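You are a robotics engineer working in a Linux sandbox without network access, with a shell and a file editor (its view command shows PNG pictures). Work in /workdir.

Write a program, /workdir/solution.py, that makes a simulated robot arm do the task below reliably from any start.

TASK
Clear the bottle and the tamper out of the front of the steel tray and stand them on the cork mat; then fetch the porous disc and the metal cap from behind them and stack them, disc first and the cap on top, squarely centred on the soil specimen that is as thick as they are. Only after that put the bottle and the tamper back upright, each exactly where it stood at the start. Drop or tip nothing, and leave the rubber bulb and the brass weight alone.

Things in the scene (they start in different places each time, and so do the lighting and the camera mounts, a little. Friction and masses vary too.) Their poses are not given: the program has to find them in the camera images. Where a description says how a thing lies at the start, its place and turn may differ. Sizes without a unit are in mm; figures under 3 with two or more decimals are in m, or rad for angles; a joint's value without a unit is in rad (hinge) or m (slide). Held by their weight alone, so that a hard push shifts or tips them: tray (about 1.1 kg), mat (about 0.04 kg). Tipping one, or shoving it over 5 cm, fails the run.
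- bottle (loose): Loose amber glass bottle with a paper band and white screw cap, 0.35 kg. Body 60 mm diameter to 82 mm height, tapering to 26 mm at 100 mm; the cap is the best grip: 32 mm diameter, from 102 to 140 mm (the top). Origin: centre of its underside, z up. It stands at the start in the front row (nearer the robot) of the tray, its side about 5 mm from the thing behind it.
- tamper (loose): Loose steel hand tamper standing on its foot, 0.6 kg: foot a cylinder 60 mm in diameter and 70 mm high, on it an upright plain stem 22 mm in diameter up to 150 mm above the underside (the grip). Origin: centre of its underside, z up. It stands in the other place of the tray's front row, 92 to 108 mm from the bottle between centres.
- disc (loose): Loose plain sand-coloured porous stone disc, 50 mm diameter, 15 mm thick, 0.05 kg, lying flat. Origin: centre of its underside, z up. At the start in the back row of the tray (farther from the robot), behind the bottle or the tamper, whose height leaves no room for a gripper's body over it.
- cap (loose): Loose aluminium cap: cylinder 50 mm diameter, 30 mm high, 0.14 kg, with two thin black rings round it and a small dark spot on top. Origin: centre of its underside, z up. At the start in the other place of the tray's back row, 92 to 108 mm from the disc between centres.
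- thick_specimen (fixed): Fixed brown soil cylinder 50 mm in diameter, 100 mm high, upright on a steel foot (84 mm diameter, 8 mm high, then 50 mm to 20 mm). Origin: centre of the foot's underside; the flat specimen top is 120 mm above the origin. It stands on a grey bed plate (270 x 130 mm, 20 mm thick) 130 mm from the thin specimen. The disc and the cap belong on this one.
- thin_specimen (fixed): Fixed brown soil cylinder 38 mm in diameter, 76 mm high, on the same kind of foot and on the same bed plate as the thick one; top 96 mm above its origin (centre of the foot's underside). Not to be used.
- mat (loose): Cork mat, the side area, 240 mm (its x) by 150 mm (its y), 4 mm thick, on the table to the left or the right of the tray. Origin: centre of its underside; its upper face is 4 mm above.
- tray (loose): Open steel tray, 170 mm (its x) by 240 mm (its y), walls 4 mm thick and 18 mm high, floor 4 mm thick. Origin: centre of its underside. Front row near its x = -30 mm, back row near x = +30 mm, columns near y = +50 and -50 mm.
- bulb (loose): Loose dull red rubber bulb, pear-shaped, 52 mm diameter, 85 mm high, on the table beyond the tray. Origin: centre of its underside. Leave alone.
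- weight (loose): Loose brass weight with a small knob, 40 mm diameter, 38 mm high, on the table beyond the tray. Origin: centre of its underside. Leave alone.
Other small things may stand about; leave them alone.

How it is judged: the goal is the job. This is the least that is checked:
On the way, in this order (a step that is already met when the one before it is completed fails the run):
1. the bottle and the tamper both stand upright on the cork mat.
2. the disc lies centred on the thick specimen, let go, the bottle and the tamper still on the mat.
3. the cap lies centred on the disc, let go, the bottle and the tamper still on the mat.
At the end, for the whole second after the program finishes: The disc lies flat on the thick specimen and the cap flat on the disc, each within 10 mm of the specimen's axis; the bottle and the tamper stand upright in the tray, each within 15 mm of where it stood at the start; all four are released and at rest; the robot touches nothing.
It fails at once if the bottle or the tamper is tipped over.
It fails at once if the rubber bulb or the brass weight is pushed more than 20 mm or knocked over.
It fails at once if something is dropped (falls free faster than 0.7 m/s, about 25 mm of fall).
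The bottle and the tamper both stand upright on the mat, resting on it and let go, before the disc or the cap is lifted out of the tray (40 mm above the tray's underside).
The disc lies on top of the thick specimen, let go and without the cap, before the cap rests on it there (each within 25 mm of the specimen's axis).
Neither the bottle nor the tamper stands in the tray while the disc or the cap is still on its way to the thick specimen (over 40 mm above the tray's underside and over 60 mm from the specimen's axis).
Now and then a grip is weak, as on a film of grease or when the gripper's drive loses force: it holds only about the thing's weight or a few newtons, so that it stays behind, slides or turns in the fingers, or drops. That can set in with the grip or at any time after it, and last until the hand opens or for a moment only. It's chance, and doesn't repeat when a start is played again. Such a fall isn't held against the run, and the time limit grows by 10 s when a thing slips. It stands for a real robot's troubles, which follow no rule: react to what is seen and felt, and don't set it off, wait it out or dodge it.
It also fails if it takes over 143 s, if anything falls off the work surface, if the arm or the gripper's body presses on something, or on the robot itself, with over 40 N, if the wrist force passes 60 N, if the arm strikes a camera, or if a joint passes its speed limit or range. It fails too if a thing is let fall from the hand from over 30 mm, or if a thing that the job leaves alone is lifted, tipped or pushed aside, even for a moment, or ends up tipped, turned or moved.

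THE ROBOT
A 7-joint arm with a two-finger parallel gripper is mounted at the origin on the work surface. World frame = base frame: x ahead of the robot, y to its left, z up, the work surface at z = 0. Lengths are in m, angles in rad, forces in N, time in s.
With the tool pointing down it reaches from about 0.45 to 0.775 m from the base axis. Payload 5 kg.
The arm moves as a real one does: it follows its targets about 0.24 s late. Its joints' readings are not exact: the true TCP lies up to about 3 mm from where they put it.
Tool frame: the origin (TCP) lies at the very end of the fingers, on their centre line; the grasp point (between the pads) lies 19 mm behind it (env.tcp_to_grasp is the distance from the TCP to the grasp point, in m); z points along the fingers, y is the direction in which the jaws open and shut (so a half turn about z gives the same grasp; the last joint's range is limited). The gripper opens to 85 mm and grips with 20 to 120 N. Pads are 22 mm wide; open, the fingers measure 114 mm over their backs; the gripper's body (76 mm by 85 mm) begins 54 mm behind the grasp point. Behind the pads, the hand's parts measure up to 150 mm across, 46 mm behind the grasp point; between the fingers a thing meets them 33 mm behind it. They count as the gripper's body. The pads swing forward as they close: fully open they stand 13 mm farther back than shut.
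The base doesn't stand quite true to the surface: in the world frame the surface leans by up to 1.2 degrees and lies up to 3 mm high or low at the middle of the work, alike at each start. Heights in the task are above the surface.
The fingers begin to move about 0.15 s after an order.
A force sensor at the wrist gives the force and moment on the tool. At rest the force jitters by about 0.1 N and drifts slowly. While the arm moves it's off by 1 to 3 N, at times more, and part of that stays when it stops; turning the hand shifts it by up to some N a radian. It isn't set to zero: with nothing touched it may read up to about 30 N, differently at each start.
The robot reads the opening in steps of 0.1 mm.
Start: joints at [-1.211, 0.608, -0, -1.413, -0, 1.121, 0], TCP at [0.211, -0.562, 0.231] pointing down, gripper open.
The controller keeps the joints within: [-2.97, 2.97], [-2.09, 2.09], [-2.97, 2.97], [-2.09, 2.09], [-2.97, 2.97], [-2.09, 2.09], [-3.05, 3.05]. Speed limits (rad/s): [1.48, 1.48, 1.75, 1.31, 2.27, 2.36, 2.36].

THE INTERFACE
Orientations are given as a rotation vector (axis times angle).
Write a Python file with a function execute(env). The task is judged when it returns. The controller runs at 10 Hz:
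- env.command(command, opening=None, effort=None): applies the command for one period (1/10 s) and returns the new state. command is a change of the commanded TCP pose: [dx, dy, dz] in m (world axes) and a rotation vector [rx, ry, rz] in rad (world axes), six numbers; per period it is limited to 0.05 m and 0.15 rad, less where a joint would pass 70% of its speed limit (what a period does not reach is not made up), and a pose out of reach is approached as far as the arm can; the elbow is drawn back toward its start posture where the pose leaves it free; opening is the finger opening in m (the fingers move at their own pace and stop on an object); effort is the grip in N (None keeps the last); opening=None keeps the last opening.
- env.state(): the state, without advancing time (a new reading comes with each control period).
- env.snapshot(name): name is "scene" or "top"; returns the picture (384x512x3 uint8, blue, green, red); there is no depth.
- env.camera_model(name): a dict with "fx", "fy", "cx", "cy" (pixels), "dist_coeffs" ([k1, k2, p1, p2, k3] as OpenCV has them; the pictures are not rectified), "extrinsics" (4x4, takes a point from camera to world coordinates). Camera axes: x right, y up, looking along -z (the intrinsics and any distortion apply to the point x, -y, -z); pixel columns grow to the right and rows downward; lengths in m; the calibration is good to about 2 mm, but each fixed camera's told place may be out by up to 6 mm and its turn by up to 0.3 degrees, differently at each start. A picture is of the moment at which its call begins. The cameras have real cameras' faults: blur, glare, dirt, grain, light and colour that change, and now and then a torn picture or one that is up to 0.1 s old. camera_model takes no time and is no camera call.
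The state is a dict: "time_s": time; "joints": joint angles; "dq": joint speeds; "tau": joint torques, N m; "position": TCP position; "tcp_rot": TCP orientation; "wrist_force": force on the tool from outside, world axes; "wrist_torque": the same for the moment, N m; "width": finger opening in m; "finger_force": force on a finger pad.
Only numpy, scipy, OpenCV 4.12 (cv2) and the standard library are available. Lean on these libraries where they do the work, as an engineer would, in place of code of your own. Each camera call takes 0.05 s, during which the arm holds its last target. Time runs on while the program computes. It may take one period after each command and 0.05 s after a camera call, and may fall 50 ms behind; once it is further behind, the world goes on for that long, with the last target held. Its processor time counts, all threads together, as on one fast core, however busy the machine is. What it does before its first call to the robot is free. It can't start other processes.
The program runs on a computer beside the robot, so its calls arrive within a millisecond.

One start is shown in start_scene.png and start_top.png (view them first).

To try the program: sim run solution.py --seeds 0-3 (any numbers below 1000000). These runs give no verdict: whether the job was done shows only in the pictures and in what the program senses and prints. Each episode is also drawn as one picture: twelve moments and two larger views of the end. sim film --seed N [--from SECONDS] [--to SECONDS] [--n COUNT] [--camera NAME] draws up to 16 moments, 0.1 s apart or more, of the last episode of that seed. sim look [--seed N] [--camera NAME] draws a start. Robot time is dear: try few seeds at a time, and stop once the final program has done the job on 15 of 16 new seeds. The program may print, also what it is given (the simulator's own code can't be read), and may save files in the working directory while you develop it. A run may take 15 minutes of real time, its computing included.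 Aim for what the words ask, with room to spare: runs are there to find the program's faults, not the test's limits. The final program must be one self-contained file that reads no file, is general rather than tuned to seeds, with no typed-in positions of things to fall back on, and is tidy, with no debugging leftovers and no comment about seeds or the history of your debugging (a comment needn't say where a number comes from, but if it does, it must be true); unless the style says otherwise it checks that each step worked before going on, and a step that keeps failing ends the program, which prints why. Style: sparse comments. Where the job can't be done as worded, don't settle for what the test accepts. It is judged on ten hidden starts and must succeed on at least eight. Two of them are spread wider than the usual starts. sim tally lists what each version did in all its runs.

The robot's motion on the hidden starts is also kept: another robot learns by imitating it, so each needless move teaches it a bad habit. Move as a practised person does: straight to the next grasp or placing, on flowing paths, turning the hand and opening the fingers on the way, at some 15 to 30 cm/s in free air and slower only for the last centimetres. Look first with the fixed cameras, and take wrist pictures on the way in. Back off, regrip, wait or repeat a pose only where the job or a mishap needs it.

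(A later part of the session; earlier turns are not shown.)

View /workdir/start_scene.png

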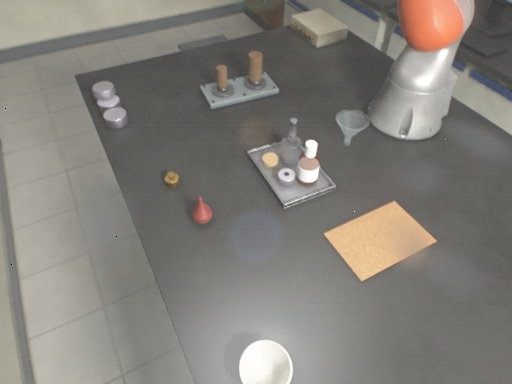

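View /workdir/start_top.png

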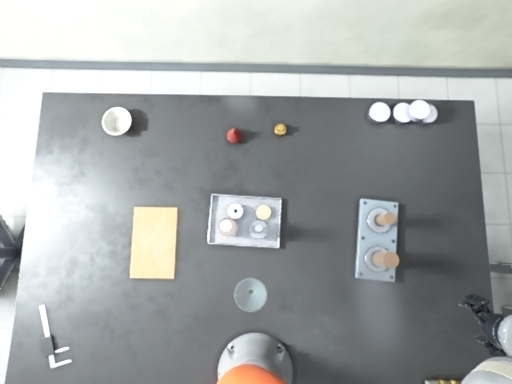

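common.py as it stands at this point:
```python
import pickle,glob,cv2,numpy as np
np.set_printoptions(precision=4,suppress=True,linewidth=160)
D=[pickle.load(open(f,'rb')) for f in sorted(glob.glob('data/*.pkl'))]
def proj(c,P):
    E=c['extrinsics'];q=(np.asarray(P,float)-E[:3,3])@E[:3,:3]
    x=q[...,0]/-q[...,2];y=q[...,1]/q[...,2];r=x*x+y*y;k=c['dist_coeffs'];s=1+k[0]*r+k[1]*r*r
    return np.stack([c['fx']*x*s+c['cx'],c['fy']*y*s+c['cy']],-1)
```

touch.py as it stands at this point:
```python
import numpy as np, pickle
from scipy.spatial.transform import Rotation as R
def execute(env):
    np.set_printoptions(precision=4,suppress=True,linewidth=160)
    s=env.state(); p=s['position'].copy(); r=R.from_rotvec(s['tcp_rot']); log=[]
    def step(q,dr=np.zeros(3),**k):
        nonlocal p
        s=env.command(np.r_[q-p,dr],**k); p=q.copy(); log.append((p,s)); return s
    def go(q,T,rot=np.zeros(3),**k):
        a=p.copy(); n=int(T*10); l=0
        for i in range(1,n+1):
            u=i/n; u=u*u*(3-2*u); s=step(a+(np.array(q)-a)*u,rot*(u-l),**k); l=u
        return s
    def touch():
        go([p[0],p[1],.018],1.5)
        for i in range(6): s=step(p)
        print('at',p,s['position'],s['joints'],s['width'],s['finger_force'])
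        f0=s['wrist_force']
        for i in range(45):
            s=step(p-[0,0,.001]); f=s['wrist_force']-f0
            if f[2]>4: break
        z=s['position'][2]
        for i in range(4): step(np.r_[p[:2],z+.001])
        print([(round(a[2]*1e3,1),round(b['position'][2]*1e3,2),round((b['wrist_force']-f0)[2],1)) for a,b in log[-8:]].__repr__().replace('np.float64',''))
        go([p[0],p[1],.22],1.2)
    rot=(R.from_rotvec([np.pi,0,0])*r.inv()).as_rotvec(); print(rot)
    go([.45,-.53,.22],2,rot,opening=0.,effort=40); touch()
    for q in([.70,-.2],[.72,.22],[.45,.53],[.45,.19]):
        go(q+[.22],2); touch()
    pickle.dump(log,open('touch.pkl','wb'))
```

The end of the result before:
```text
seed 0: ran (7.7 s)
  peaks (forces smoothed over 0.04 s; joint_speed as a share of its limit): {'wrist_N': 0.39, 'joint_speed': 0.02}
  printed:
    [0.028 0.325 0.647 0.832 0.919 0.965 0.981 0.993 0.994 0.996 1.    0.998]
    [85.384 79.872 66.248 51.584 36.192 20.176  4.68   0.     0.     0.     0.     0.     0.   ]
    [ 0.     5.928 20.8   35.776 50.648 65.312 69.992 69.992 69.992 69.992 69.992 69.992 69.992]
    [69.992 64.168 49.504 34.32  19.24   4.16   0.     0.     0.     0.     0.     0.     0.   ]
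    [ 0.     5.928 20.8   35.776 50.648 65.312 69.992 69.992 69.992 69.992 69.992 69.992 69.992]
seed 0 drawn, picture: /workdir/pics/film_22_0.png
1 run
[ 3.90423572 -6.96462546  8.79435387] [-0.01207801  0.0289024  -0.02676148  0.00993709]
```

```bash
cd /workdir; python3 - <<'E'
s=open('touch.py').read()
s=s.replace("p-[0,0,.001]","p-[0,0,.0004]").replace("f[2]>4","f[2]>1.5").replace(".018],1.5",".0115+.009*p[1]],1.5").replace("        print('at'","        #print('at'").replace("log[-8:]","log[-6:-2]")
s=s.replace("go([.45,-.53,.22],2,rot,","go([.33,-.58,.22],1,")
s=s.replace("    for q in([.70,-.2],[.72,.22],[.45,.53],[.45,.19]):","    go([.65,0,.25],2,rot)\n    for q in([.33,.58],):")
open('touch.py','w').write(s)
E
sim run touch.py --seeds 1-4 | grep -v drawn
cat > vis.py <<'E'
import cv2
import numpy as np
from scipy.ndimage import map_coordinates
from scipy.optimize import least_squares
from scipy.spatial.transform import Rotation

# Positions are in the table frame (z = 0 on the surface). Its lean and height were measured by touch.
TABLE_TURN = Rotation.from_rotvec([0.0088, 0.0070, 0.0])
TABLE_SHIFT = np.array([0.0, 0.0, 0.0075])

CAMERAS = ("top", "scene")
# Round things: coaxial cylinders (radius, bottom, top).
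ROUND = {
    "bottle": [(0.030, 0.0, 0.078), (0.016, 0.102, 0.140)],
    "tamper": [(0.030, 0.0, 0.070), (0.011, 0.070, 0.150)],
    "disc": [(0.025, 0.0, 0.015)],
    "cap": [(0.025, 0.0, 0.030), (0.007, 0.030, 0.030)],
    "thick": [(0.042, 0.0, 0.008), (0.025, 0.020, 0.120)],
    "thin": [(0.042, 0.0, 0.008), (0.019, 0.020, 0.096)],
}
# Flat things: half length, half width, height of the rim, height of the face that carries things.
FLAT = {
    "mat": (0.120, 0.075, 0.004, 0.004),
    "tray": (0.085, 0.120, 0.018, 0.004),
    "plate": (0.135, 0.065, 0.020, 0.020),
}


class Failure(Exception):
    pass


def turn(yaw):
    c, s = np.cos(yaw), np.sin(yaw)
    return np.array([[c, -s], [s, c]])


def grid(half_x, half_y, step):
    xs, ys = (np.arange(-round(h / step), round(h / step) + 1) * step for h in (half_x, half_y))
    return np.stack(np.meshgrid(xs, ys, indexing="ij"), -1)


def at_height(xy, z):
    xy = np.asarray(xy, float)
    return np.concatenate([xy, np.broadcast_to(z, xy.shape[:-1])[..., None]], -1)


class Camera:
    def __init__(self, model):
        self.focal = np.array([model["fx"], model["fy"]])
        self.centre = np.array([model["cx"], model["cy"]])
        self.distortion = np.asarray(model["dist_coeffs"], float)
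        pose = np.asarray(model["extrinsics"])
        self.told_axes = TABLE_TURN.inv().as_matrix() @ pose[:3, :3]
        self.told_eye = TABLE_TURN.inv().apply(pose[:3, 3] - TABLE_SHIFT)
        self.correct(np.zeros(6))

    def correct(self, error):
        self.eye = self.told_eye + error[:3]
        self.axes = cv2.Rodrigues(error[3:])[0] @ self.told_axes

    def project(self, points):
        """As cv2.projectPoints, which is too slow for dense grids because of its Jacobians."""
        q = (points - self.eye) @ self.axes
        x, y = -q[..., 0] / q[..., 2], q[..., 1] / q[..., 2]
        k1, k2, p1, p2, k3 = self.distortion
        r2 = x * x + y * y
        gain = 1 + r2 * (k1 + r2 * (k2 + r2 * k3)) + 2 * (p1 * y + p2 * x)
        return np.stack([x * gain + p2 * r2, y * gain + p1 * r2], -1) * self.focal + self.centre


class View:
    """A denoised picture with its colour and edge maps."""

    def __init__(self, camera, frames):
        self.camera = camera
        stack = np.float32(frames)
        if len(frames) > 2:
            image = (stack.sum(0) - stack.max(0) - stack.min(0)) / (len(frames) - 2)
        else:
            image = stack.mean(0)
        self.image = cv2.GaussianBlur(image, (0, 0), 0.6)
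        blue, green, red = cv2.split(self.image)
        self.grey = (blue + green + red) / 3
        warmth = (red - blue) / (self.grey + 30)
        self.warmth = warmth - np.median(warmth[100:300:4, 130:400:4])
        channels = cv2.merge([self.grey, red - blue])
        gx, gy = (cv2.Scharr(channels, -1, dx, 1 - dx, scale=1 / 32) for dx in (1, 0))
        xx, xy, yy = (g[..., 0] + g[..., 1] for g in (gx * gx, gx * gy, gy * gy))
        size = np.sqrt(xx + yy) + 1e-3
        scale = size * (cv2.GaussianBlur(size, (0, 0), 2.5) + 5)
        # Edge direction as a doubled angle, so that the sign of the contrast doesn't matter.
        self.edges = ((xx - yy) / scale, 2 * xy / scale)

    @staticmethod
    def read(plane, pixels):
        return map_coordinates(plane, [pixels[..., 1], pixels[..., 0]], order=1)

    def sample(self, plane, points):
        return self.read(plane, self.camera.project(points))

    def edge_score(self, points, tangents, shifts):
        """Mean edge support of a 3D outline for each of the given pixel shifts."""
        pixels = self.camera.project(points)
        along = self.camera.project(points + 1e-3 * tangents) - pixels
        angle = 2 * np.arctan2(along[:, 0], -along[:, 1])
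        where = np.float32(shifts.reshape(-1, 1, 2) + pixels)
        cos, sin = (cv2.remap(plane, where, None, cv2.INTER_CUBIC) for plane in self.edges)
        return (cos * np.cos(angle) + sin * np.sin(angle)).mean(1).reshape(shifts.shape[:-1])


def hidden(points, eye, things):
    """Which points are hidden from the eye by the round things {name: origin}."""
    ray = eye - points
    mask = np.zeros(len(points), bool)
    for name, origin in things.items():
        for radius, bottom, top in ROUND.get(name, ()):
            enter = np.maximum((origin[2] + bottom - points[:, 2]) / ray[:, 2], 0)
            leave = (origin[2] + top - points[:, 2]) / ray[:, 2]
            to_axis = origin[:2] - points[:, :2]
            nearest = (to_axis * ray[:, :2]).sum(1) / ((ray[:, :2] ** 2).sum(1) + 1e-12)
            miss = to_axis - np.clip(nearest, enter, leave)[:, None] * ray[:, :2]
            mask |= (leave > enter + 1e-6) & (np.hypot(*miss.T) < radius - 1e-4)
    return mask


def outline(name, pose, eye, things):
    """Visible outline points and their tangents. pose is (x, y, z) if round, (x, y, yaw) if flat."""
    points, tangents = [], []
    if name in FLAT:
        half_x, half_y, rim, _ = FLAT[name]
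        corners = pose[:2] + np.array([[1, 1], [-1, 1], [-1, -1], [1, -1]]) * [half_x, half_y] @ turn(pose[2]).T
        for a, b in zip(corners, np.roll(corners, -1, 0)):
            faces_eye = (eye[:2] - a) @ turn(-np.pi / 2) @ (b - a) > 0
            points.append(at_height(np.linspace(a, b, 32)[1:-1], 0.0 if faces_eye else rim))
            tangents.append(np.tile(at_height(b - a, 0.0), (30, 1)))
    else:
        for radius, bottom, top in ROUND[name]:
            angles = np.linspace(0, 2 * np.pi, 32, endpoint=False)
            ring = np.c_[np.cos(angles), np.sin(angles)]
            bearing = eye[:2] - pose[:2]
            side_length = (top - bottom) * np.hypot(*bearing) / np.linalg.norm(eye - pose)
            for z in (top, bottom) if side_length > 0.007 else (top,):
                points.append(pose + at_height(radius * ring, z))
                tangents.append(at_height(ring @ turn(np.pi / 2), 0.0))
            heights = np.linspace(bottom, top, int(side_length / 0.003) + 2)[1:-1]
            for sign in (-1, 1):
                flank = radius * turn(sign * np.pi / 2) @ bearing / np.hypot(*bearing)
                points.append(pose + at_height(np.tile(flank, (len(heights), 1)), heights))
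                tangents.append(np.tile([0.0, 0.0, 1.0], (len(heights), 1)))
    points, tangents = np.vstack(points), np.vstack(tangents)
    seen = ~hidden(points, eye, {**things, name: pose})
    return points[seen], tangents[seen]


def find_flats(views):
    """Coarse (x, y, yaw) of mat, tray and bed plate, from rectangles in rectified pictures."""
    step = 0.004
    cells = grid(0.36, 0.70, step)
    middle = np.array([0.58, 0.0])
    rows, columns = cells.shape[:2]
    layers = []
    for view in views:
        where = np.float32(view.camera.project(at_height(middle + cells, 0.010)))
        layers += [cv2.remap(plane, where, None, cv2.INTER_LINEAR) for plane in (view.grey, 150 * view.warmth)]
    layers = cv2.merge(layers)
    candidates = {name: [] for name in FLAT}
    for yaw in np.radians(np.arange(-45, 46, 3)):
        warp = cv2.getRotationMatrix2D(((columns - 1) / 2, (rows - 1) / 2), -np.degrees(yaw), 1)
        turned = cv2.warpAffine(layers, warp, (columns, rows))
        gx, gy = (cv2.Sobel(turned, -1, d, 1 - d, scale=1 / 8) for d in (0, 1))
        gx, gy = (np.hypot(g[..., ::2], g[..., 1::2]) for g in (gx, gy))
        across = (gx - gy) / (gx + gy + 6)
        across = (across[..., 0] + across[..., 1]) / 2
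        warm = np.clip((turned[..., 1] + turned[..., 3]) / 80, 0, 1)
        for name, (half_x, half_y, _, _) in FLAT.items():
            nx, ny = round(half_x / step), round(half_y / step)
            ends, flanks = cv2.blur(across, (2 * ny + 1, 3)), -cv2.blur(across, (3, 2 * nx + 1))
            sides = np.array([np.roll(ends, nx, 0), np.roll(ends, -nx, 0),
                              np.roll(flanks, ny, 1), np.roll(flanks, -ny, 1)])
            cork = cv2.blur(warm, (2 * ny + 1, 2 * nx + 1))
            score = (sides.mean(0) + sides.min(0)) / 2 * ((cork > 0.6) == (name == "mat"))
            best = np.unravel_index(score.argmax(), score.shape)
            candidates[name].append((score[best], *(middle + turn(yaw) @ cells[best]), yaw))
    poses = {}
    for name, found in candidates.items():
        score, *pose = max(found)
        LOG.append((name, round(float(score), 2)))
        if score < 0.12:
            raise Failure(f"the {name} can't be seen")
        poses[name] = np.array(pose)
    return poses


def search(views, name, guess, reach, things, step=0.0015):
    """Best (score, origin) of a round thing within reach of a guess, judged in all views together."""
    origins = guess + at_height(grid(reach, reach, step), 0.0).reshape(-1, 3)
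    score = 0
    for view in views:
        shifts = view.camera.project(origins) - view.camera.project(guess)
        score = score + view.edge_score(*outline(name, guess, view.camera.eye, things), shifts) / len(views)
    return score.max(), origins[score.argmax()]


def anchor(name, pose):
    """The point whose pixel stands for a thing's place in a picture."""
    if name in FLAT:
        return at_height(pose[:2], FLAT[name][2] / 2)
    return pose + [0, 0, 0.6 * ROUND[name][-1][2]]


def sight(view, name, pose, things, reach):
    """(score, anchor pixel) of a thing in one view, looked for within reach pixels of its pose."""
    shape = outline(name, pose, view.camera.eye, things)
    shift = np.zeros(2)
    for half, step in ((reach, 0.5), (0.4, 0.1)):
        shifts = shift + grid(half, half, step).reshape(-1, 2)
        score = view.edge_score(*shape, shifts)
        shift = shifts[score.argmax()]
    return score.max(), view.camera.project(anchor(name, pose)) + shift


class World:
    """Where things are, estimated together with the errors of the cameras' told poses."""

    def __init__(self, env):
        self.env = env
        self.cameras = [Camera(env.camera_model(name)) for name in CAMERAS]
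        self.things = {}
        self.landmarks = []
        self.sightings = []
        self.camera_errors = np.zeros((len(CAMERAS), 6))

    def look(self, count):
        frames = [[self.env.snapshot(name) for name in CAMERAS] for _ in range(count)]
        return [View(camera, stack) for camera, stack in zip(self.cameras, zip(*frames))]

    def add_landmark(self, views, name, reach):
        for view in views:
            score, pixel = sight(view, name, self.things[name], self.things, reach)
            LOG.append((name, round(float(score), 2)))
            if score > 0.15:
                self.sightings.append((view.camera, len(self.landmarks), pixel, 0.15 / min(score, 0.6)))
        self.landmarks.append((name, self.things[name]))

    def adjust(self):
        """Bundle adjustment; it moves the cameras and the landmarks' poses in place."""
        spread = np.array([0.003] * 3 + [0.0025] * 3)
        count = self.camera_errors.size

        def residuals(values):
            self.camera_errors = values[:count].reshape(-1, 6)
            for camera, error in zip(self.cameras, self.camera_errors):
                camera.correct(error)
            for (_, pose), xy in zip(self.landmarks, values[count:].reshape(-1, 2)):
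                pose[:2] = xy
            seen = [(camera.project(anchor(*self.landmarks[index])) - pixel) / sigma
                    for camera, index, pixel, sigma in self.sightings]
            return np.concatenate([(self.camera_errors / spread).ravel(), *seen])

        start = np.concatenate([self.camera_errors.ravel()] + [pose[:2] for _, pose in self.landmarks])
        self.res = residuals(least_squares(residuals, start, x_scale=1e-3, loss="soft_l1", f_scale=2, ftol=1e-3).x)

    def on(self, base, xy):
        pose = self.things[base]
        return at_height(pose[:2] + np.asarray(xy) @ turn(pose[2]).T, FLAT[base][3])

    def find_pair(self, views, names, base, places, reach):
        """Two things stand at two places, in either order."""
        options = [[search(views, name, self.on(base, place), reach, self.things)
                    for name, place in zip(names, order)] for order in (places, places[::-1])]
        LOG.append((names, [[round(float(s), 2) for s, _ in o] for o in options]))
        best = max(options, key=lambda option: sum(score for score, _ in option))
        for name, (score, origin) in zip(names, best):
            if score < 0.1:
                raise Failure(f"the {name} can't be seen")
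            self.things[name] = origin

    def survey(self):
        views = self.views = self.look(5)
        self.things = find_flats(views)
        for name, pose in self.things.items():
            yaws = pose[2] + np.radians(np.arange(-3, 3.1, 0.75))
            pose[2] = max(yaws, key=lambda yaw: sum(
                sight(view, name, np.r_[pose[:2], yaw], {}, 4)[0] for view in views))
            self.add_landmark(views, name, 4)
        self.adjust()
        self.find_pair(views, ("thick", "thin"), "plate", [(-0.065, 0), (0.065, 0)], 0.010)
        self.find_pair(views, ("bottle", "tamper"), "tray", [(-0.03, -0.05), (-0.03, 0.05)], 0.016)
        self.find_pair(views, ("disc", "cap"), "tray", [(0.03, -0.05), (0.03, 0.05)], 0.016)
        self.landmarks, self.sightings = [], []
        for name in self.things:
            self.add_landmark(views, name, 1)
        self.adjust()
LOG=[]
E
cat > tv.py <<'E'
from common import *
import vis,time,sys
cv2.setNumThreads(1)
class Env:
    def __init__(s,d): s.d=d; s.i={'top':0,'scene':0}
    def camera_model(s,n): return s.d['cam'][n]
    def snapshot(s,n): s.i[n]+=1; return s.d['img'][n][(s.i[n]-1)%5]
T=[[],[]];RS=[];CE=[]
for k,d in enumerate(D):
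    vis.LOG.clear(); w=vis.World(Env(d)); t=time.process_time(); w.survey(); t=time.process_time()-t
    L=vis.LOG; th=w.things
    loc=lambda n,b:((th[n][:2]-th[b][:2])@vis.turn(th[b][2])*1e3).round(1)
    print(k,'%.1fs'%t,[l[1] for l in L[:3]],[l[1] for l in L[9:12]],'res',np.abs(w.res[12:]).max().round(1),np.abs(w.res[:12]).max().round(1))
    print('    ',*[loc(n,'tray') for n in('bottle','tamper','disc','cap')],loc('thick','plate'),loc('thin','plate'),[round(float(np.hypot(*th[n][:2])),2) for n in ('mat','bottle','disc','thick')])
    CE.append(w.camera_errors.ravel()*1e3)
    if len(w.sightings)==18: RS.append([c.project(vis.anchor(*w.landmarks[i]))-p for c,i,p,s in w.sightings])
    for j,v in enumerate(w.views):
        im=cv2.resize(v.image.astype('u1'),None,fx=3,fy=3,interpolation=cv2.INTER_CUBIC)
        for n,p in th.items():
            for q in v.camera.project(vis.outline(n,p,v.camera.eye,th)[0]): x,y=(q*3+1).round().astype(int); im[y,x]=(0,0,255)
        x,y=(v.camera.project(np.r_[th['tray'][:2],.04])*3).astype(int); T[j].append(im[y-160:y+160,x-170:x+170])
print([n for n,_ in w.landmarks]);print(np.mean(RS,0).T.round(2),np.std(RS,0).T.round(2),sep='\n');print(np.mean(CE,0).round(1),np.std(CE,0).round(1))
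for j in(0,1): cv2.imwrite(f'pics/fit{j}.png',np.vstack([np.hstack(T[j][i*5:i*5+5]) for i in range(4)]))
E
OMP_NUM_THREADS=1 python3 tv.py
```

```text
seed 1: ran (17.2 s)
  peaks (forces smoothed over 0.04 s; joint_speed as a share of its limit): {'wrist_N': 17.77, 'joint_speed': 0.57}
  printed:
    [-0.    -0.     1.211]
    [((-0.1), (0.82), (-0.5)), ((-0.5), (0.57), (10.2)), ((1.6), (0.53), (16.0)), ((1.6), (0.69), (2.4))]
    [((9.9), (10.86), (0.3)), ((9.5), (10.67), (11.9)), ((11.7), (10.65), (17.3)), ((11.7), (10.8), (2.8))]
seed 2: ran (17.2 s)
  peaks (forces smoothed over 0.04 s; joint_speed as a share of its limit): {'wrist_N': 17.92, 'joint_speed': 0.57}
  printed:
    [-0.    -0.     1.211]
    [((-0.1), (0.8), (1.1)), ((-0.5), (0.59), (11.5)), ((1.6), (0.53), (16.9)), ((1.6), (0.7), (3.1))]
    [((9.9), (10.83), (0.7)), ((9.5), (10.68), (12.5)), ((11.7), (10.65), (17.7)), ((11.7), (10.81), (3.5))]
seed 3: ran (17.2 s)
  peaks (forces smoothed over 0.04 s; joint_speed as a share of its limit): {'wrist_N': 17.95, 'joint_speed': 0.57}
  printed:
    [-0.     0.     1.211]
    [((-0.1), (0.82), (0.6)), ((-0.5), (0.6), (10.7)), ((1.6), (0.53), (16.6)), ((1.6), (0.71), (2.3))]
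    [((9.9), (10.85), (0.2)), ((9.5), (10.69), (12.2)), ((11.7), (10.64), (17.4)), ((11.7), (10.8), (3.0))]
seed 4: ran (17.2 s)
  peaks (forces smoothed over 0.04 s; joint_speed as a share of its limit): {'wrist_N': 18.06, 'joint_speed': 0.57}
  printed:
    [-0.     0.     1.211]
    [((-0.1), (0.81), (-0.0)), ((-0.5), (0.58), (10.7)), ((1.6), (0.55), (16.2)), ((1.6), (0.67), (2.8))]
    [((9.9), (10.84), (0.8)), ((9.5), (10.68), (12.1)), ((11.7), (10.65), (17.5)), ((11.7), (10.81), (3.6))]
4 run
0 0.3s [0.54, 0.35, 0.33] [[[0.79, 0.67], [0.4, 0.57]], [[0.27, 0.62], [0.94, 0.67]], [[1.12, 1.33], [1.1, 0.53]]] res 2.5 1.4
     [-29.5  43.6] [-27.2 -56.1] [ 31.3 -49. ] [32.6 49.8] [-63.5   1.1] [66.5  2.7] [0.55, 0.44, 0.48, 0.51]
1 0.3s [0.54, 0.38, 0.36] [[[0.38, 0.47], [0.61, 0.65]], [[0.26, 0.57], [0.94, 0.54]], [[0.7, 0.46], [0.97, 1.07]]] res 6.7 1.1
     [-26.   50.2] [-23.7 -46.2] [34.4 52.7] [ 34.1 -48.7] [64.7  3.5] [-64.6  -0.1] [0.7, 0.62, 0.68, 0.7]
2 0.3s [0.6, 0.46, 0.4] [[[0.45, 0.51], [0.71, 0.73]], [[0.32, 0.59], [0.98, 0.44]], [[1.05, 0.59], [1.29, 1.29]]] res 7.7 1.0
     [-28.5  50.1] [-27.2 -42.7] [30.7 48.5] [ 32.8 -44.4] [64.8 -0.4] [-64.2  -0.1] [0.58, 0.49, 0.55, 0.65]
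3 0.3s [0.63, 0.41, 0.45] [[[0.42, 0.51], [0.93, 0.89]], [[0.31, 0.6], [0.91, 0.42]], [[0.99, 0.54], [1.19, 1.19]]] res 3.3 1.4
     [-29.4  49.5] [-27.5 -47.5] [33.  45.1] [ 32.4 -51.2] [64.9 -0.5] [-64.9   0.5] [0.5, 0.56, 0.62, 0.66]
4 0.3s [0.61, 0.39, 0.39] [[[0.75, 0.7], [0.37, 0.61]], [[0.85, 0.55], [0.3, 0.56]], [[1.11, 0.54], [1.24, 1.33]]] res 2.5 1.1
     [-31.4 -51.1] [-28.2  52.2] [30.4 46.5] [ 32.7 -50.7] [-62.8  -1.3] [67.4  0.5] [0.62, 0.52, 0.61, 0.49]
5 0.3s [0.57, 0.35, 0.32] [[[0.7, 0.65], [0.3, 0.47]], [[0.76, 0.77], [0.37, 0.54]], [[1.23, 1.43], [1.03, 0.47]]] res 1.7 1.4
     [-28.9 -52.5] [-30.3  48. ] [ 31.4 -47.7] [29.1 45.6] [-64.2  -2.7] [66.9 -1.3] [0.66, 0.57, 0.63, 0.53]
6 0.3s [0.53, 0.44, 0.49] [[[0.91, 0.78], [0.44, 0.41]], [[0.39, 0.67], [0.95, 0.59]], [[0.85, 0.46], [1.07, 1.06]]] res 2.1 0.7
     [-29.4  50.5] [-29.7 -37. ] [30.5 49.2] [ 32.6 -47.9] [-65.    0.1] [65.4  0.2] [0.69, 0.54, 0.6, 0.53]
7 0.3s [0.57, 0.41, 0.36] [[[0.69, 0.61], [0.35, 0.54]], [[0.27, 0.61], [0.93, 0.6]], [[1.18, 1.33], [1.11, 0.51]]] res 4.6 1.1
     [-24.8  46.5] [-27.2 -53.9] [ 30.3 -63.9] [34.7 48.8] [-65.2  -3. ] [65.9 -1.2] [0.57, 0.46, 0.49, 0.46]
8 0.3s [0.56, 0.44, 0.44] [[[0.68, 0.66], [0.34, 0.44]], [[0.8, 0.52], [0.35, 0.54]], [[0.83, 1.0], [0.99, 0.34]]] res 9.0 0.5
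     [-30.2 -52.4] [-24.   39.9] [ 30.8 -50.7] [32.5 49.9] [-60.5   0.2] [70.6  0.4] [0.58, 0.53, 0.59, 0.54]
9 0.3s [0.47, 0.43, 0.4] [[[0.79, 0.7], [0.34, 0.44]], [[0.79, 0.51], [0.25, 0.51]], [[0.77, 0.44], [1.11, 0.93]]] res 3.7 0.9
     [-25.2 -47.6] [-26.5  48.7] [33.3 45.7] [ 33.1 -48.5] [-64.9  -1.4] [64.1 -1.6] [0.64, 0.6, 0.64, 0.6]
10 0.3s [0.64, 0.44, 0.41] [[[0.68, 0.63], [0.35, 0.48]], [[0.26, 0.55], [0.91, 0.4]], [[0.81, 0.42], [0.91, 1.18]]] res 2.7 0.8
     [-30.6  51.2] [-28.9 -52.5] [29.5 47.6] [ 30.8 -52.9] [-67.7   1.2] [63.3  1.9] [0.71, 0.64, 0.69, 0.59]
11 0.3s [0.57, 0.44, 0.43] [[[0.62, 0.63], [0.34, 0.48]], [[0.32, 0.54], [0.92, 0.5]], [[0.73, 0.38], [0.85, 0.98]]] res 4.9 0.7
     [-28.3  52. ] [-27.7 -52. ] [32.4 46.3] [ 30.9 -48. ] [-59.6   0.8] [70.9  0.4] [0.61, 0.42, 0.48, 0.43]
12 0.3s [0.58, 0.4, 0.41] [[[0.75, 0.65], [0.39, 0.56]], [[0.89, 0.6], [0.27, 0.58]], [[1.33, 1.36], [1.07, 0.57]]] res 1.9 0.8
     [-27.5 -51.5] [-26.8  47.4] [ 32.8 -50.2] [31.1 49.8] [-65.7  -1.6] [64.2 -0.3] [0.5, 0.48, 0.54, 0.51]
13 0.3s [0.63, 0.42, 0.31] [[[0.75, 0.79], [0.44, 0.47]], [[0.95, 0.6], [0.38, 0.58]], [[0.9, 0.43], [0.94, 1.05]]] res 3.6 0.9
     [-27.7 -48.8] [-26.3  48.6] [35.  46.5] [ 32.3 -34.1] [-64.9   1.6] [64.9  2. ] [0.57, 0.5, 0.58, 0.58]
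14 0.3s [0.47, 0.41, 0.49] [[[0.38, 0.51], [0.91, 0.87]], [[0.33, 0.6], [1.0, 0.46]], [[1.32, 0.89], [0.74, 0.59]]] res 4.5 1.1
     [-27.1  38.9] [-26.2 -60.1] [ 35.  -48.6] [32.6 45. ] [65.2 -1.3] [-64.7  -1.2] [0.55, 0.45, 0.53, 0.65]
15 0.3s [0.58, 0.45, 0.47] [[[0.65, 0.73], [0.36, 0.49]], [[0.29, 0.43], [0.71, 0.31]], [[0.81, 0.63], [0.59, 0.39]]] res 5.8 1.4
     [-28.6  49.6] [-29.2 -47.1] [ 28.8 -48.5] [28.5 52.4] [-63.1   1.7] [69.6  6.4] [0.63, 0.58, 0.62, 0.57]
16 0.3s [0.47, 0.36, 0.42] [[[0.64, 0.63], [0.29, 0.38]], [[0.3, 0.53], [0.68, 0.61]], [[1.08, 1.19], [1.08, 0.44]]] res 6.2 1.5
     [-29.1  41.8] [-28.4 -46.9] [ 33.3 -66.2] [31.9 51.4] [-59.5   1.2] [71.1  0.2] [0.61, 0.58, 0.63, 0.43]
17 0.3s [0.39, 0.34, 0.32] [[[0.64, 0.69], [0.47, 0.46]], [[0.87, 0.3], [0.2, 0.51]], [[0.96, 0.48], [1.08, 1.13]]] res 3.5 2.2
     [-27.6 -57.5] [-28.1  54.5] [32.3 50.4] [ 32.4 -48.2] [-64.9  -1.3] [65.3  2.8] [0.7, 0.6, 0.68, 0.53]
18 0.3s [0.53, 0.49, 0.53] [[[0.69, 0.69], [0.35, 0.42]], [[0.79, 0.49], [0.37, 0.47]], [[1.06, 1.11], [0.78, 0.48]]] res 4.2 1.1
     [-27.  -46.6] [-25.1  47.9] [ 33.1 -47. ] [33.6 50. ] [-66.   -1.9] [65.2  0.2] [0.51, 0.44, 0.5, 0.51]
19 0.3s [0.65, 0.36, 0.37] [[[0.41, 0.52], [0.77, 0.84]], [[0.22, 0.6], [0.87, 0.34]], [[1.06, 0.45], [1.19, 1.21]]] res 5.7 0.9
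     [-31.2  40.3] [-30.2 -45.8] [31.7 52.3] [ 29.6 -59.7] [70.2 -0.1] [-59.5  -0.5] [0.7, 0.62, 0.68, 0.72]
['mat', 'tray', 'plate', 'thick', 'thin', 'bottle', 'tamper', 'disc', 'cap']
[[ 0.02  0.01  0.01 -0.38  0.09 -0.12 -0.06  0.08 -0.01  0.04  0.03  0.07 -0.15  0.07 -0.01  0.07  0.01  0.1 ]
 [-0.    0.01  0.7   0.46  0.35  0.2  -0.12 -0.13 -0.07 -0.07 -0.07 -0.01 -0.21 -0.25 -0.1  -0.08 -0.11  0.06]]
[[0.11 0.08 0.19 0.15 0.16 0.18 0.22 0.2  0.13 0.14 0.14 0.18 0.22 0.14 0.13 0.08 0.09 0.09]
 [0.09 0.18 0.36 0.61 0.5  0.17 0.22 0.24 0.15 0.26 0.18 0.15 0.18 0.21 0.08 0.19 0.07 0.55]]
[ 0.2 -0.  -0.  -0.4  0.7  0.5 -0.2  0.   1.6 -1.2 -0.3 -0.6] [1.7 1.3 1.3 0.9 1.3 1.2 1.7 1.3 1.5 1.6 1.1 1.7]
```

View /workdir/pics/fit0.png

View /workdir/pics/fit1.png

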